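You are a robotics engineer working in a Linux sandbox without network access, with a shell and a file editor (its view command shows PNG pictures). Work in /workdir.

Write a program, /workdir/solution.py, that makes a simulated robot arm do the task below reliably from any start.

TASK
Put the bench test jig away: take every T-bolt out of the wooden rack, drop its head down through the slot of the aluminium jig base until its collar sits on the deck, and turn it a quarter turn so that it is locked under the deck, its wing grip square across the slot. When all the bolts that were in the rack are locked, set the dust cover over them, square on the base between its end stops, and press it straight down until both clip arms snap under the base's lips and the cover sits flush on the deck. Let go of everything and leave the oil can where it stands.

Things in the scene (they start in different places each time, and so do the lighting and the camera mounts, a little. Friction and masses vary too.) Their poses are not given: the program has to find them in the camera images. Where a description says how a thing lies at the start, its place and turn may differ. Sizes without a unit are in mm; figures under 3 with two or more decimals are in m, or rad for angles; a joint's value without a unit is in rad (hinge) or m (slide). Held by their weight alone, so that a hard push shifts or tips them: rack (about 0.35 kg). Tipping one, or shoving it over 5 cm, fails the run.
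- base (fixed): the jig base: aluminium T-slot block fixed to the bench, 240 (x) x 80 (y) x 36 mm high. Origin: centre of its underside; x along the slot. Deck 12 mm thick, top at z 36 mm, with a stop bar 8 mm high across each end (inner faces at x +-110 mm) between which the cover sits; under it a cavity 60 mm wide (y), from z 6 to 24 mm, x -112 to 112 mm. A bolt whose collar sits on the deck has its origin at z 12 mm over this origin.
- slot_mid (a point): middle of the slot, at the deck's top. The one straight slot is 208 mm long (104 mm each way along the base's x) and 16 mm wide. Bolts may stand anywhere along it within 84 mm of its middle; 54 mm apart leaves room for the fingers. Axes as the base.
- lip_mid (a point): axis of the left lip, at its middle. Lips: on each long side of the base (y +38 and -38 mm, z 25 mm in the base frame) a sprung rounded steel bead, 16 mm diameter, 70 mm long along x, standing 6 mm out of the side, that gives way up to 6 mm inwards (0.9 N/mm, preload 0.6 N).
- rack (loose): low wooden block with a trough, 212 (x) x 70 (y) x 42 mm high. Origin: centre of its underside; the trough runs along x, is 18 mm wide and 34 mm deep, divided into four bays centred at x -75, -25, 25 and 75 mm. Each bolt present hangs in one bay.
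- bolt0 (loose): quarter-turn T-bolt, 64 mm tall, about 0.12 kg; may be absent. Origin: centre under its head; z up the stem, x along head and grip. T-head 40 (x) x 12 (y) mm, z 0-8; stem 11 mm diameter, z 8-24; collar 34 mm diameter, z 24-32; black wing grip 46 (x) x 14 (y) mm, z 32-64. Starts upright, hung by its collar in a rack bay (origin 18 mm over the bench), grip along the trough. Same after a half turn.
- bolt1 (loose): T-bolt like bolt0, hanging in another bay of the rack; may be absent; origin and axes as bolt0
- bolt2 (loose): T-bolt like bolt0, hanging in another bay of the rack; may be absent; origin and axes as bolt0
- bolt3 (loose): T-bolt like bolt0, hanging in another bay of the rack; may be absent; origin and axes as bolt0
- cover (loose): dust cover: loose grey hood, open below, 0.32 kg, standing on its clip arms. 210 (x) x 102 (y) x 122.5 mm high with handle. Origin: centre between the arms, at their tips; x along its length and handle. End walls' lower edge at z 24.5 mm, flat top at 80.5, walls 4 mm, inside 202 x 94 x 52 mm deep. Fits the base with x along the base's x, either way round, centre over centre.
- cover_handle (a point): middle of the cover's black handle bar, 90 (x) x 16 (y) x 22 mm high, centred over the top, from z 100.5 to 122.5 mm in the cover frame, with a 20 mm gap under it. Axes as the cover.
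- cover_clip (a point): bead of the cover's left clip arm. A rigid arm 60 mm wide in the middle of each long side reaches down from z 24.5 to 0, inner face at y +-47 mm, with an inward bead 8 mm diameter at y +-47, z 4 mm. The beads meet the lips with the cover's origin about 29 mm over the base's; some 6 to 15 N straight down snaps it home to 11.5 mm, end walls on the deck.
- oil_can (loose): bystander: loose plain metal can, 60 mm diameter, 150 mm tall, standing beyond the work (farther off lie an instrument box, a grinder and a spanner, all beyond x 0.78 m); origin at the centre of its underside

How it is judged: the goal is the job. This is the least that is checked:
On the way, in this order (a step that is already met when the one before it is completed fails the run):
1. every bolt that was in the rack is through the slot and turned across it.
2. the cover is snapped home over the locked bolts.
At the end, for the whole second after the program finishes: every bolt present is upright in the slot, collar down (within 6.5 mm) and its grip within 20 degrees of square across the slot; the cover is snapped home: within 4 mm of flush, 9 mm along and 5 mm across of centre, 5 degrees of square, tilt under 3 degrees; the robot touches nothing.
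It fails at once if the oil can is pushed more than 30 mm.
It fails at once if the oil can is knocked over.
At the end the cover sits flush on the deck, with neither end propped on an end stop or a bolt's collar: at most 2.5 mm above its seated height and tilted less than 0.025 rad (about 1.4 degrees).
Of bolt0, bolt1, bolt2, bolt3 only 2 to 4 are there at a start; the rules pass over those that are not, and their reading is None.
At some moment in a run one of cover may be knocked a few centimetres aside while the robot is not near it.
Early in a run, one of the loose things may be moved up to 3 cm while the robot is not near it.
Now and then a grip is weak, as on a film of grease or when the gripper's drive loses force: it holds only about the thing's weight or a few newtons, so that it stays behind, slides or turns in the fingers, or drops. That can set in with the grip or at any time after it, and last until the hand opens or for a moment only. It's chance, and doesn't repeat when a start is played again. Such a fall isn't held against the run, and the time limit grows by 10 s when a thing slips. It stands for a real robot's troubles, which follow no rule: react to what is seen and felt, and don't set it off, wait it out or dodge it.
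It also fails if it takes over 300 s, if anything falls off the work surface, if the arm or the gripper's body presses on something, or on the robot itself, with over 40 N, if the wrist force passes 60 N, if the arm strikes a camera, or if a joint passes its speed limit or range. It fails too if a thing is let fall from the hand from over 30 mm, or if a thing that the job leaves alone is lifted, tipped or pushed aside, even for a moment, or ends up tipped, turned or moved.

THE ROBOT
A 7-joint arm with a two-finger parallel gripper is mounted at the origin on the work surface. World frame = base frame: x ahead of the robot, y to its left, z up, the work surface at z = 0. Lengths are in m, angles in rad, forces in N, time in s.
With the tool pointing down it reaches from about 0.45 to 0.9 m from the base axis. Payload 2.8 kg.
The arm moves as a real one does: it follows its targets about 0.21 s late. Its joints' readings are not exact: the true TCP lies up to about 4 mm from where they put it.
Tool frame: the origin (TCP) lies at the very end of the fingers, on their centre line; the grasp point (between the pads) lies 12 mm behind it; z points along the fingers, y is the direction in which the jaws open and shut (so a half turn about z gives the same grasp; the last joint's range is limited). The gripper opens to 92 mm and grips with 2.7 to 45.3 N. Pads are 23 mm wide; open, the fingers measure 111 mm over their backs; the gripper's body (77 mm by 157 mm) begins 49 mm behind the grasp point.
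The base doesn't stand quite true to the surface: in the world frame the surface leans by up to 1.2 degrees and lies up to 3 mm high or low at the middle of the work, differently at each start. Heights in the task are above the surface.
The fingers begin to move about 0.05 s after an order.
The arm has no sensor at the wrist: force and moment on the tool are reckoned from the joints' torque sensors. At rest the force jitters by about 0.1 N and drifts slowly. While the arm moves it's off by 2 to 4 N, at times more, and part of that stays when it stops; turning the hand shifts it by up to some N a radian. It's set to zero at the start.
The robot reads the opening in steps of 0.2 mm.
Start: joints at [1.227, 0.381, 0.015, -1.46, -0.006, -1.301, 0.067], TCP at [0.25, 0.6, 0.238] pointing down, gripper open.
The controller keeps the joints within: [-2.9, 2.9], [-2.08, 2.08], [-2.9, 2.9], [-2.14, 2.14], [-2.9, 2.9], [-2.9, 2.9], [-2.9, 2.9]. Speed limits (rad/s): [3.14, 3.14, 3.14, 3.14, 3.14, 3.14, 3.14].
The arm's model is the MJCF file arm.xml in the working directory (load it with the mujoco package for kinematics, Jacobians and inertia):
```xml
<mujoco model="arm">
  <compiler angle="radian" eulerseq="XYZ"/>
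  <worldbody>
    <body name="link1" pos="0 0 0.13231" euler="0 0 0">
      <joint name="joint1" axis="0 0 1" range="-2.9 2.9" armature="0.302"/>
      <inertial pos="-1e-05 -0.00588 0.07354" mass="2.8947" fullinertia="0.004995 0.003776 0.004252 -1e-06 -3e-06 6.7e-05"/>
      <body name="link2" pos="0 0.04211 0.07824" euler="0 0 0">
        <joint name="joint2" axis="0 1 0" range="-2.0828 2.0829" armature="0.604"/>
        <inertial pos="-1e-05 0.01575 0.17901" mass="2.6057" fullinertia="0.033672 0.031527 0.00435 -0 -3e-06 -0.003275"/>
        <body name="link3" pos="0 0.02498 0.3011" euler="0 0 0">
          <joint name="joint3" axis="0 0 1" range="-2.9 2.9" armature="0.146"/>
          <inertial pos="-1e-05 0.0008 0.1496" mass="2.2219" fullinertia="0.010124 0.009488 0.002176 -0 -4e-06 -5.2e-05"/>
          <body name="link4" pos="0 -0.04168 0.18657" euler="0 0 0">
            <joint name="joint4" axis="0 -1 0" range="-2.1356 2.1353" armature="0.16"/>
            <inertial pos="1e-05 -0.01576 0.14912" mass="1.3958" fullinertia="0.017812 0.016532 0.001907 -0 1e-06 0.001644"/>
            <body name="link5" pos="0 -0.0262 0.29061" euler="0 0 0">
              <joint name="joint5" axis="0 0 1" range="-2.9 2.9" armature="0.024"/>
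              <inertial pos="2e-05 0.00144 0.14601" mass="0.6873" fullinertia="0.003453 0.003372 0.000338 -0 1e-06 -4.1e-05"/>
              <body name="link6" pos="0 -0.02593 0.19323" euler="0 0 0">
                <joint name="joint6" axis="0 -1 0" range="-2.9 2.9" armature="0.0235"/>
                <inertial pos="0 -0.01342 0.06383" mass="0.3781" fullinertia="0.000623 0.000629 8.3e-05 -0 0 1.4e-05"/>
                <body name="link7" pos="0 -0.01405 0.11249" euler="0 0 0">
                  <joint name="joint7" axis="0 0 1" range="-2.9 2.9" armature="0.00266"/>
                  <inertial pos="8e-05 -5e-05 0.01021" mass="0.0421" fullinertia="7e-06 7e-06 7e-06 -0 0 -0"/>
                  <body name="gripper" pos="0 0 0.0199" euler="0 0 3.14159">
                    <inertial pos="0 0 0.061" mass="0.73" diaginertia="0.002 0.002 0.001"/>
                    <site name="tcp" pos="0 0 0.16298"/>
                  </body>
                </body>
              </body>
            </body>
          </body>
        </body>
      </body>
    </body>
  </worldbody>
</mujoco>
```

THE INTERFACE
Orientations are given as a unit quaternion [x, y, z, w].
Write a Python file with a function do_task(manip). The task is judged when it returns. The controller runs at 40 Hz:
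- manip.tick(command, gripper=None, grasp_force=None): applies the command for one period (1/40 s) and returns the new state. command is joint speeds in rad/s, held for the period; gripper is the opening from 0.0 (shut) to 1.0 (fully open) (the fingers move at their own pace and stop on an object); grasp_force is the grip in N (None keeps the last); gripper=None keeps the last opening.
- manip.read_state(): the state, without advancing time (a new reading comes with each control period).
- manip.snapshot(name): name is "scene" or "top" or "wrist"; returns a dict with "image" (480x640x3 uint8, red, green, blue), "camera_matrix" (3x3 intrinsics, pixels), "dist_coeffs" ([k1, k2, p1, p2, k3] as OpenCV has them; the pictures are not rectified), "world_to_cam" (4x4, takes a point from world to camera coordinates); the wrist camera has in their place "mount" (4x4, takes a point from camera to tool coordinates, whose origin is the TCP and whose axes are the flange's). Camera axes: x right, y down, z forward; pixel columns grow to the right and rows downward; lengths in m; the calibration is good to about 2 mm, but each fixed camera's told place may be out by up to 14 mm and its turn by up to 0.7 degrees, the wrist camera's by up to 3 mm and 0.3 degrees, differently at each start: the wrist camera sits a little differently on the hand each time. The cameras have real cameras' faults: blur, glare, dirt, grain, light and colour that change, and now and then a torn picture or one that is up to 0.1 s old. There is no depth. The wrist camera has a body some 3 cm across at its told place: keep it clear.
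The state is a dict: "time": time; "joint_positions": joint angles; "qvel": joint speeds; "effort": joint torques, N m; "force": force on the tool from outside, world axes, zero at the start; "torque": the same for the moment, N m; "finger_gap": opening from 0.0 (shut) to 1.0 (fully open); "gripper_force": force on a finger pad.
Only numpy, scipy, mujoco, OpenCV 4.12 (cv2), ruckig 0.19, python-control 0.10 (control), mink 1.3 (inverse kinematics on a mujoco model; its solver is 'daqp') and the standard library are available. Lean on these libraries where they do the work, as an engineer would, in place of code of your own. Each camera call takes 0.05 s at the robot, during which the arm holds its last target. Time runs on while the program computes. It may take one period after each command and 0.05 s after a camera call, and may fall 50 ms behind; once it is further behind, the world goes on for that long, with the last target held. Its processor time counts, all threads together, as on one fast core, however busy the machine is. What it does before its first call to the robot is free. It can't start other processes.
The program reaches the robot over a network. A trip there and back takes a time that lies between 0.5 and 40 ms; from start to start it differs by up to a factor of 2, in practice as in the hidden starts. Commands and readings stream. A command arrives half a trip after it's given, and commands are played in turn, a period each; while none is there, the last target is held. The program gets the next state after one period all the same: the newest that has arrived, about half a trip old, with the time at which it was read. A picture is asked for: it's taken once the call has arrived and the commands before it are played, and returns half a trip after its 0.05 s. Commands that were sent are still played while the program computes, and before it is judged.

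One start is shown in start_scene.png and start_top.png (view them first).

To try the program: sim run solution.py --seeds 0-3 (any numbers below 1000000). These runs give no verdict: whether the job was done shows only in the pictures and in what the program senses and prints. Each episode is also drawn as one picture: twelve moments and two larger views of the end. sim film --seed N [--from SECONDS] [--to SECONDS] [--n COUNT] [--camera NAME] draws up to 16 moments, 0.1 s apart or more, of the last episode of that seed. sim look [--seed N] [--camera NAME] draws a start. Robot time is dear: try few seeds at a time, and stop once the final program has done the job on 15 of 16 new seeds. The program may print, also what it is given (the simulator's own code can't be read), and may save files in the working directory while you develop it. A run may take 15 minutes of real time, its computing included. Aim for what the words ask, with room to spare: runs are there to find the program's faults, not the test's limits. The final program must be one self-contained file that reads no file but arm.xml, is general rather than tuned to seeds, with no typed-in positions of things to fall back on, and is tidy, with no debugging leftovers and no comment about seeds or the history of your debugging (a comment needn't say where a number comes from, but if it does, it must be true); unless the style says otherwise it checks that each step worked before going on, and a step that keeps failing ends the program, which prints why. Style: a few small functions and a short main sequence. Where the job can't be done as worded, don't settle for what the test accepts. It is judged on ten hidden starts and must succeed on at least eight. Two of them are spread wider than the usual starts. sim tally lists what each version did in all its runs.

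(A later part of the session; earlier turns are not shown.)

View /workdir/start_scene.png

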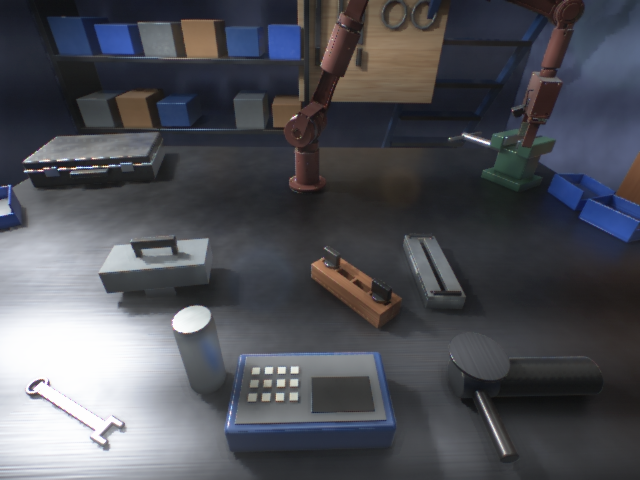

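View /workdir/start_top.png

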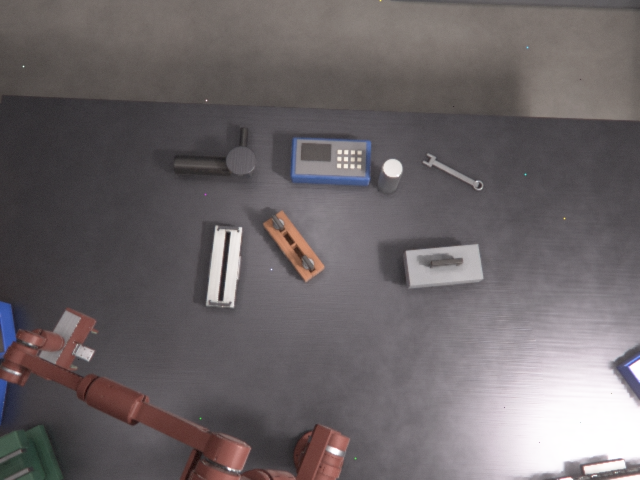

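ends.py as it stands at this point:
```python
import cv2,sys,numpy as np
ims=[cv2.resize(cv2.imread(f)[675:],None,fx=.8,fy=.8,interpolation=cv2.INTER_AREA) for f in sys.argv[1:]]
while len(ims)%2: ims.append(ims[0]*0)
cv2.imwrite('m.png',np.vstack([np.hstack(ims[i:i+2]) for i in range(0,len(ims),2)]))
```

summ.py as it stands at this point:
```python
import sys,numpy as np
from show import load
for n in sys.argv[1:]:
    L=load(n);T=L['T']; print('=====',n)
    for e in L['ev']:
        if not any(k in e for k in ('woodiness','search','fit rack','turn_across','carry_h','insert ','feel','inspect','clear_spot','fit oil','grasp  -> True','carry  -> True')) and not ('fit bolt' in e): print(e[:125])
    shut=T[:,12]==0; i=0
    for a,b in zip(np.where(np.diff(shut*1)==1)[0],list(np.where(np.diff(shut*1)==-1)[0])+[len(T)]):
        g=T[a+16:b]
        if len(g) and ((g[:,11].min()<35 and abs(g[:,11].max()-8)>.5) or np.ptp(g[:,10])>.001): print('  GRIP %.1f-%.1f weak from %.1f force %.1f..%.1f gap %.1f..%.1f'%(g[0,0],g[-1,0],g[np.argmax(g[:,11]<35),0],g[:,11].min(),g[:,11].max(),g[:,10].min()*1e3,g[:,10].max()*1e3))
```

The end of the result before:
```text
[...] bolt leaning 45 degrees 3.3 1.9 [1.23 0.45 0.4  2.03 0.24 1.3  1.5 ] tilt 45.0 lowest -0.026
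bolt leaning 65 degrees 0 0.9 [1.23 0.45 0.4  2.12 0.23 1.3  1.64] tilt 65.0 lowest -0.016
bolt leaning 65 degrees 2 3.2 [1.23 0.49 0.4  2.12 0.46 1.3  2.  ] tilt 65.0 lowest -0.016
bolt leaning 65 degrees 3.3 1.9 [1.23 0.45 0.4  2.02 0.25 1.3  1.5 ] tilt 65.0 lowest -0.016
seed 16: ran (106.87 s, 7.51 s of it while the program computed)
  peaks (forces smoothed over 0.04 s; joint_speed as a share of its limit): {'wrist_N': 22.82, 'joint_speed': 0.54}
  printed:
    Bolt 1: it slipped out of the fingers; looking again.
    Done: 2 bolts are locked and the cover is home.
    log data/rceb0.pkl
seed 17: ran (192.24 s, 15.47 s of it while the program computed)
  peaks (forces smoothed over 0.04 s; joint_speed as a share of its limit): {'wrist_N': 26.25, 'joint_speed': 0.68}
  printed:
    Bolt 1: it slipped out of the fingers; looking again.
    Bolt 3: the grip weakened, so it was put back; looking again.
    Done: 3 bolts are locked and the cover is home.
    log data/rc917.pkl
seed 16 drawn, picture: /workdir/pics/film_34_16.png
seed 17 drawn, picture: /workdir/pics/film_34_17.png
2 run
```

```bash
cd /workdir; python show.py c917 ev | grep -e find_stray -e feel | head -8 | cut -c1-110; md5sum solution.py; sim run solution.py --seeds 100-115 | grep -v drawn
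```

```text
  34.5 feel [ (391.4 217.0 59.4 | -0.2 -0.7 yaw 10.5)] -> None
  43.2 find_stray  -> (409.8 219.6 40.1 | -49.1 -9.5 yaw 9.5)
  52.0 feel [ (367.8 211.4 50.0 | 0.0 0.0 yaw 11.0)] -> None
  59.2 feel [ (273.7 477.1 12.9 | 0.0 0.0 yaw -29.8)] -> 0.0304
  66.0 find_stray  -> (313.7 459.0 28.3 | -52.1 23.9 yaw -92.5)
  74.3 feel [ (269.1 479.4 14.6 | -26.0 11.9 yaw -24.6)] -> None
  82.8 feel [ (273.7 477.1 38.9 | 24.7 43.0 yaw 60.2)] -> 0.0554
  89.7 find_stray  -> (280.1 487.8 5.4 | 0.0 -0.5 yaw 60.7)
de72ee0ab6cc9bfc45959e1a055599bb  solution.py
seed 100: ran (130.23 s, 8.07 s of it while the program computed)
  peaks (forces smoothed over 0.04 s; joint_speed as a share of its limit): {'wrist_N': 23.31, 'joint_speed': 0.54}
  printed:
    Bolt 3: the grip weakened, so it was put back; looking again.
    Done: 3 bolts are locked and the cover is home.
seed 101: ran (102.23 s, 8.11 s of it while the program computed)
  peaks (forces smoothed over 0.04 s; joint_speed as a share of its limit): {'wrist_N': 24.05, 'joint_speed': 0.43}
  printed:
    Done: 2 bolts are locked and the cover is home.
seed 102: ran (143.82 s, 11.42 s of it while the program computed)
  peaks (forces smoothed over 0.04 s; joint_speed as a share of its limit): {'wrist_N': 26.02, 'joint_speed': 0.62}
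  printed:
    Cover: the grip weakened, so it was put back; looking again.
    Cover: the grip weakened, so it was put back; looking again.
    Done: 3 bolts are locked and the cover is home.
seed 103: ran (134.35 s, 8.16 s of it while the program computed)
  peaks (forces smoothed over 0.04 s; joint_speed as a share of its limit): {'wrist_N': 23.94, 'joint_speed': 0.43}
  printed:
    Bolt 3: the grip weakened, so it was put back; looking again.
    Done: 3 bolts are locked and the cover is home.
seed 104: ran (128.56 s, 9.36 s of it while the program computed)
  peaks (forces smoothed over 0.04 s; joint_speed as a share of its limit): {'wrist_N': 27.02, 'joint_speed': 0.53}
  printed:
    Cover: it slipped out of the fingers; looking again.
    Done: 3 bolts are locked and the cover is home.
seed 105: ran (129.62 s, 7.29 s of it while the program computed)
  peaks (forces smoothed over 0.04 s; joint_speed as a share of its limit): {'wrist_N': 25.93, 'joint_speed': 0.58}
  printed:
    Bolt 3: the grip weakened, so it was put back; looking again.
    Done: 3 bolts are locked and the cover is home.
seed 106: ran (120.92 s, 7.98 s of it while the program computed)
  peaks (forces smoothed over 0.04 s; joint_speed as a share of its limit): {'wrist_N': 22.9, 'joint_speed': 0.43}
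  printed:
    Done: 3 bolts are locked and the cover is home.
seed 107: ran (127.97 s, 8.27 s of it while the program computed)
  peaks (forces smoothed over 0.04 s; joint_speed as a share of its limit): {'wrist_N': 23.27, 'joint_speed': 0.44}
  printed:
    Done: 3 bolts are locked and the cover is home.
seed 108: ran (166.5 s, 8.48 s of it while the program computed)
  peaks (forces smoothed over 0.04 s; joint_speed as a share of its limit): {'wrist_N': 26.14, 'joint_speed': 0.44}
  printed:
    Bolt 3: the grip weakened, so it was put back; looking again.
    Done: 4 bolts are locked and the cover is home.
seed 109: ran (157.45 s, 12.82 s of it while the program computed)
  peaks (forces smoothed over 0.04 s; joint_speed as a share of its limit): {'wrist_N': 24.25, 'joint_speed': 0.43}
  printed:
    Stopped: the cover does not seat on the base
seed 110: ran (146.16 s, 8.23 s of it while the program computed)
  peaks (forces smoothed over 0.04 s; joint_speed as a share of its limit): {'wrist_N': 25.18, 'joint_speed': 0.43}
  printed:
    Done: 4 bolts are locked and the cover is home.
seed 111: ran (100.99 s, 7.5 s of it while the program computed)
  peaks (forces smoothed over 0.04 s; joint_speed as a share of its limit): {'wrist_N': 29.94, 'joint_speed': 0.44}
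  printed:
    Done: 2 bolts are locked and the cover is home.
seed 112: ran (97.72 s, 7.34 s of it while the program computed)
  peaks (forces smoothed over 0.04 s; joint_speed as a share of its limit): {'wrist_N': 27.88, 'joint_speed': 0.6}
  printed:
    Done: 2 bolts are locked and the cover is home.
seed 113: ran (162.78 s, 8.47 s of it while the program computed)
  peaks (forces smoothed over 0.04 s; joint_speed as a share of its limit): {'wrist_N': 26.26, 'joint_speed': 0.6}
  printed:
    Bolt 4: the grip weakened, so it was put back; looking again.
    Done: 4 bolts are locked and the cover is home.
seed 114: ran (97.22 s, 7.25 s of it while the program computed)
  peaks (forces smoothed over 0.04 s; joint_speed as a share of its limit): {'wrist_N': 27.69, 'joint_speed': 0.5}
  printed:
    Done: 2 bolts are locked and the cover is home.
seed 115: ran (100.1 s, 7.29 s of it while the program computed)
  peaks (forces smoothed over 0.04 s; joint_speed as a share of its limit): {'wrist_N': 28.54, 'joint_speed': 0.61}
  printed:
    Done: 2 bolts are locked and the cover is home.
16 run
```

```bash
cd /workdir; python ends.py $(ls pics/film_*_1{00,01,02,03,04,05,06,07}.png); cp m.png m2.png;  python ends.py $(ls pics/film_*_1{08,09,10,11,12,13,14,15}.png); sim run dev.py --seeds 109 > o.txt; cat o.txt; n=$(grep -o 'data/r....' o.txt | cut -c7-); python summ.py $n | cut -c1-130; python show.py $n ev | grep feel | cut -c1-100
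```

View /workdir/m2.png

View /workdir/m.png

```text
seed 109: ran (157.42 s, 12.37 s of it while the program computed)
  peaks (forces smoothed over 0.04 s; joint_speed as a share of its limit): {'wrist_N': 25.14, 'joint_speed': 0.43}
  printed:
    Stopped: the cover does not seat on the base
    log data/r8bcd.pkl
seed 109 drawn, picture: /workdir/pics/film_51_109.png
1 run
===== 8bcd
   6.9    fit base [0, 1, 2] (493.1 415.4 -6.7 | -0.8 -0.8 yaw -7.0) sup 0.97 d (-2.2 2.7 -6.7 | -0.8 -0.9 yaw -0.5) 
   6.9    fit cover [0, 1, 2] (469.5 -247.6 5.6 | -0.0 1.3 yaw -54.9) sup 0.88 d (3.3 0.2 5.6 | -1.0 0.7 yaw 0.8) 
  13.1 plan_seats  -> [-0.0235  0.0235]
  24.5    fit base [4, 5, 6, 7] (495.7 416.7 -6.9 | -0.7 0.3 yaw -7.0) sup 0.87 d (2.5 1.6 -0.3 | 0.0 1.1 yaw 0.0) mount (-3.
  33.2 grasp  -> None
  36.3 carry  -> None
  44.7 seat_bolt  -> 0.0009
  48.4 confirm_locked  -> (472.9 420.4 3.5 | -0.2 1.1 yaw 83.0)
  56.7 grasp  -> None
  59.7 carry  -> None
  68.2 seat_bolt  -> 0.0009
  71.8 confirm_locked  -> (519.2 414.5 5.0 | -0.2 0.8 yaw 82.7)
  76.3    fit cover [12] (469.1 -243.2 5.5 | -0.3 0.9 yaw -54.8) sup 1.00 d (0.3 -0.7 -0.1 | -0.9 0.3 yaw 0.8) 
  81.4 grasp  -> None
  85.7 carry  -> None
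  93.5    fit cover [13] (500.2 416.5 9.4 | -2.6 1.4 yaw -7.2) sup 0.98 d (4.8 -2.0 7.3 | -2.8 1.0 yaw 0.9) 
  93.5    fit cover [13] (500.2 416.5 9.4 | -2.6 1.3 yaw -7.2) sup 0.98 d (4.8 -2.1 -19.6 | -2.8 1.1 yaw -0.9) 
  93.5    fit cover [13] (500.2 416.5 9.4 | -2.6 1.4 yaw -7.2) sup 0.98 d (7.5 -4.3 -44.6 | -2.8 1.1 yaw -0.9) 
  93.5 cover_is_home  -> False
  99.5 grasp  -> None
 100.8 carry  -> None
 108.7    fit cover [14] (500.1 416.4 9.2 | -2.6 1.3 yaw -7.2) sup 0.95 d (4.8 -2.1 7.2 | -2.8 0.9 yaw 0.9) 
 108.7    fit cover [14] (500.1 416.4 9.3 | -2.6 1.3 yaw -7.2) sup 0.95 d (4.7 -2.3 -19.8 | -2.7 1.0 yaw -1.0) 
 108.7    fit cover [14] (500.1 416.4 9.3 | -2.6 1.3 yaw -7.2) sup 0.95 d (7.5 -4.4 -44.8 | -2.7 1.0 yaw -1.0) 
 108.7 cover_is_home  -> False
 114.6 grasp  -> None
 115.9 carry  -> None
 123.7    fit cover [15] (500.4 416.4 9.5 | -2.7 1.3 yaw -7.3) sup 0.96 d (5.0 -2.0 7.5 | -2.8 0.9 yaw 0.9) 
 123.7    fit cover [15] (500.4 416.4 9.5 | -2.7 1.3 yaw -7.3) sup 0.96 d (5.0 -2.2 -19.5 | -2.8 1.0 yaw -1.0) 
 123.7    fit cover [15] (500.4 416.4 9.5 | -2.7 1.3 yaw -7.3) sup 0.96 d (7.7 -4.4 -44.5 | -2.8 1.0 yaw -1.0) 
 123.7 cover_is_home  -> False
 129.7 grasp  -> None
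 131.0 carry  -> None
 139.8    fit cover [16] (498.5 416.5 9.5 | -2.6 1.4 yaw -6.8) sup 0.97 d (5.6 -1.9 7.5 | -2.8 1.0 yaw 1.3) 
 139.8    fit cover [16] (498.5 416.5 9.6 | -2.7 1.3 yaw -6.8) sup 0.97 d (3.1 -2.3 -19.5 | -2.8 1.0 yaw -0.5) 
 139.8    fit cover [16] (498.5 416.5 9.6 | -2.7 1.4 yaw -6.8) sup 0.97 d (5.9 -4.5 -44.5 | -2.8 1.1 yaw -0.5) 
 139.8 cover_is_home  -> False
 145.6 grasp  -> None
 146.9 carry  -> None
 154.7    fit cover [17] (500.0 416.4 9.3 | -2.6 1.3 yaw -7.3) sup 0.96 d (4.6 -2.1 7.2 | -2.8 0.9 yaw 0.8) 
 154.7    fit cover [17] (500.0 416.4 9.3 | -2.6 1.3 yaw -7.3) sup 0.97 d (4.5 -2.3 -19.7 | -2.7 1.0 yaw -1.0) 
 154.7    fit cover [17] (500.0 416.4 9.3 | -2.6 1.3 yaw -7.3) sup 0.97 d (7.3 -4.5 -44.7 | -2.7 1.0 yaw -1.0) 
 154.7 cover_is_home  -> False
  32.9 feel [ (556.8 12.2 57.7 | -0.7 0.3 yaw 14.9)] -> None
  40.5 feel [ (471.8 419.8 32.8 | -0.7 0.3 yaw -7.0)] -> 0.0437
  41.6 feel [ (471.8 419.8 44.3 | -0.7 0.3 yaw -7.0)] -> None
  56.4 feel [ (603.6 24.8 58.0 | -0.7 0.3 yaw 14.9)] -> None
  64.0 feel [ (518.4 414.1 33.4 | -0.7 0.3 yaw -7.0)] -> 0.0444
  65.0 feel [ (518.4 414.1 44.9 | -0.7 0.3 yaw -7.0)] -> None
  81.0 feel [ (468.6 -241.7 105.5 | -0.7 0.3 yaw -54.8)] -> None
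  90.3 feel [ (494.6 417.1 81.5 | -0.7 0.3 yaw -7.0)] -> 0.1090
  99.1 feel [ (495.6 418.9 109.2 | -0.7 0.3 yaw -7.2)] -> None
 105.4 feel [ (494.6 417.1 81.5 | -0.7 0.3 yaw -7.0)] -> 0.1090
 114.2 feel [ (495.6 418.6 109.1 | -0.7 0.3 yaw -7.3)] -> None
 120.4 feel [ (494.6 417.1 81.5 | -0.7 0.3 yaw -7.0)] -> 0.1088
 129.3 feel [ (495.7 418.7 109.4 | -0.7 0.3 yaw -7.3)] -> None
 136.6 feel [ (494.6 417.1 81.5 | -0.7 0.3 yaw -7.0)] -> 0.0904
 145.2 feel [ (493.9 418.9 109.4 | -0.7 0.3 yaw -6.8)] -> None
 151.5 feel [ (494.6 417.1 81.5 | -0.7 0.3 yaw -7.0)] -> 0.1091
```

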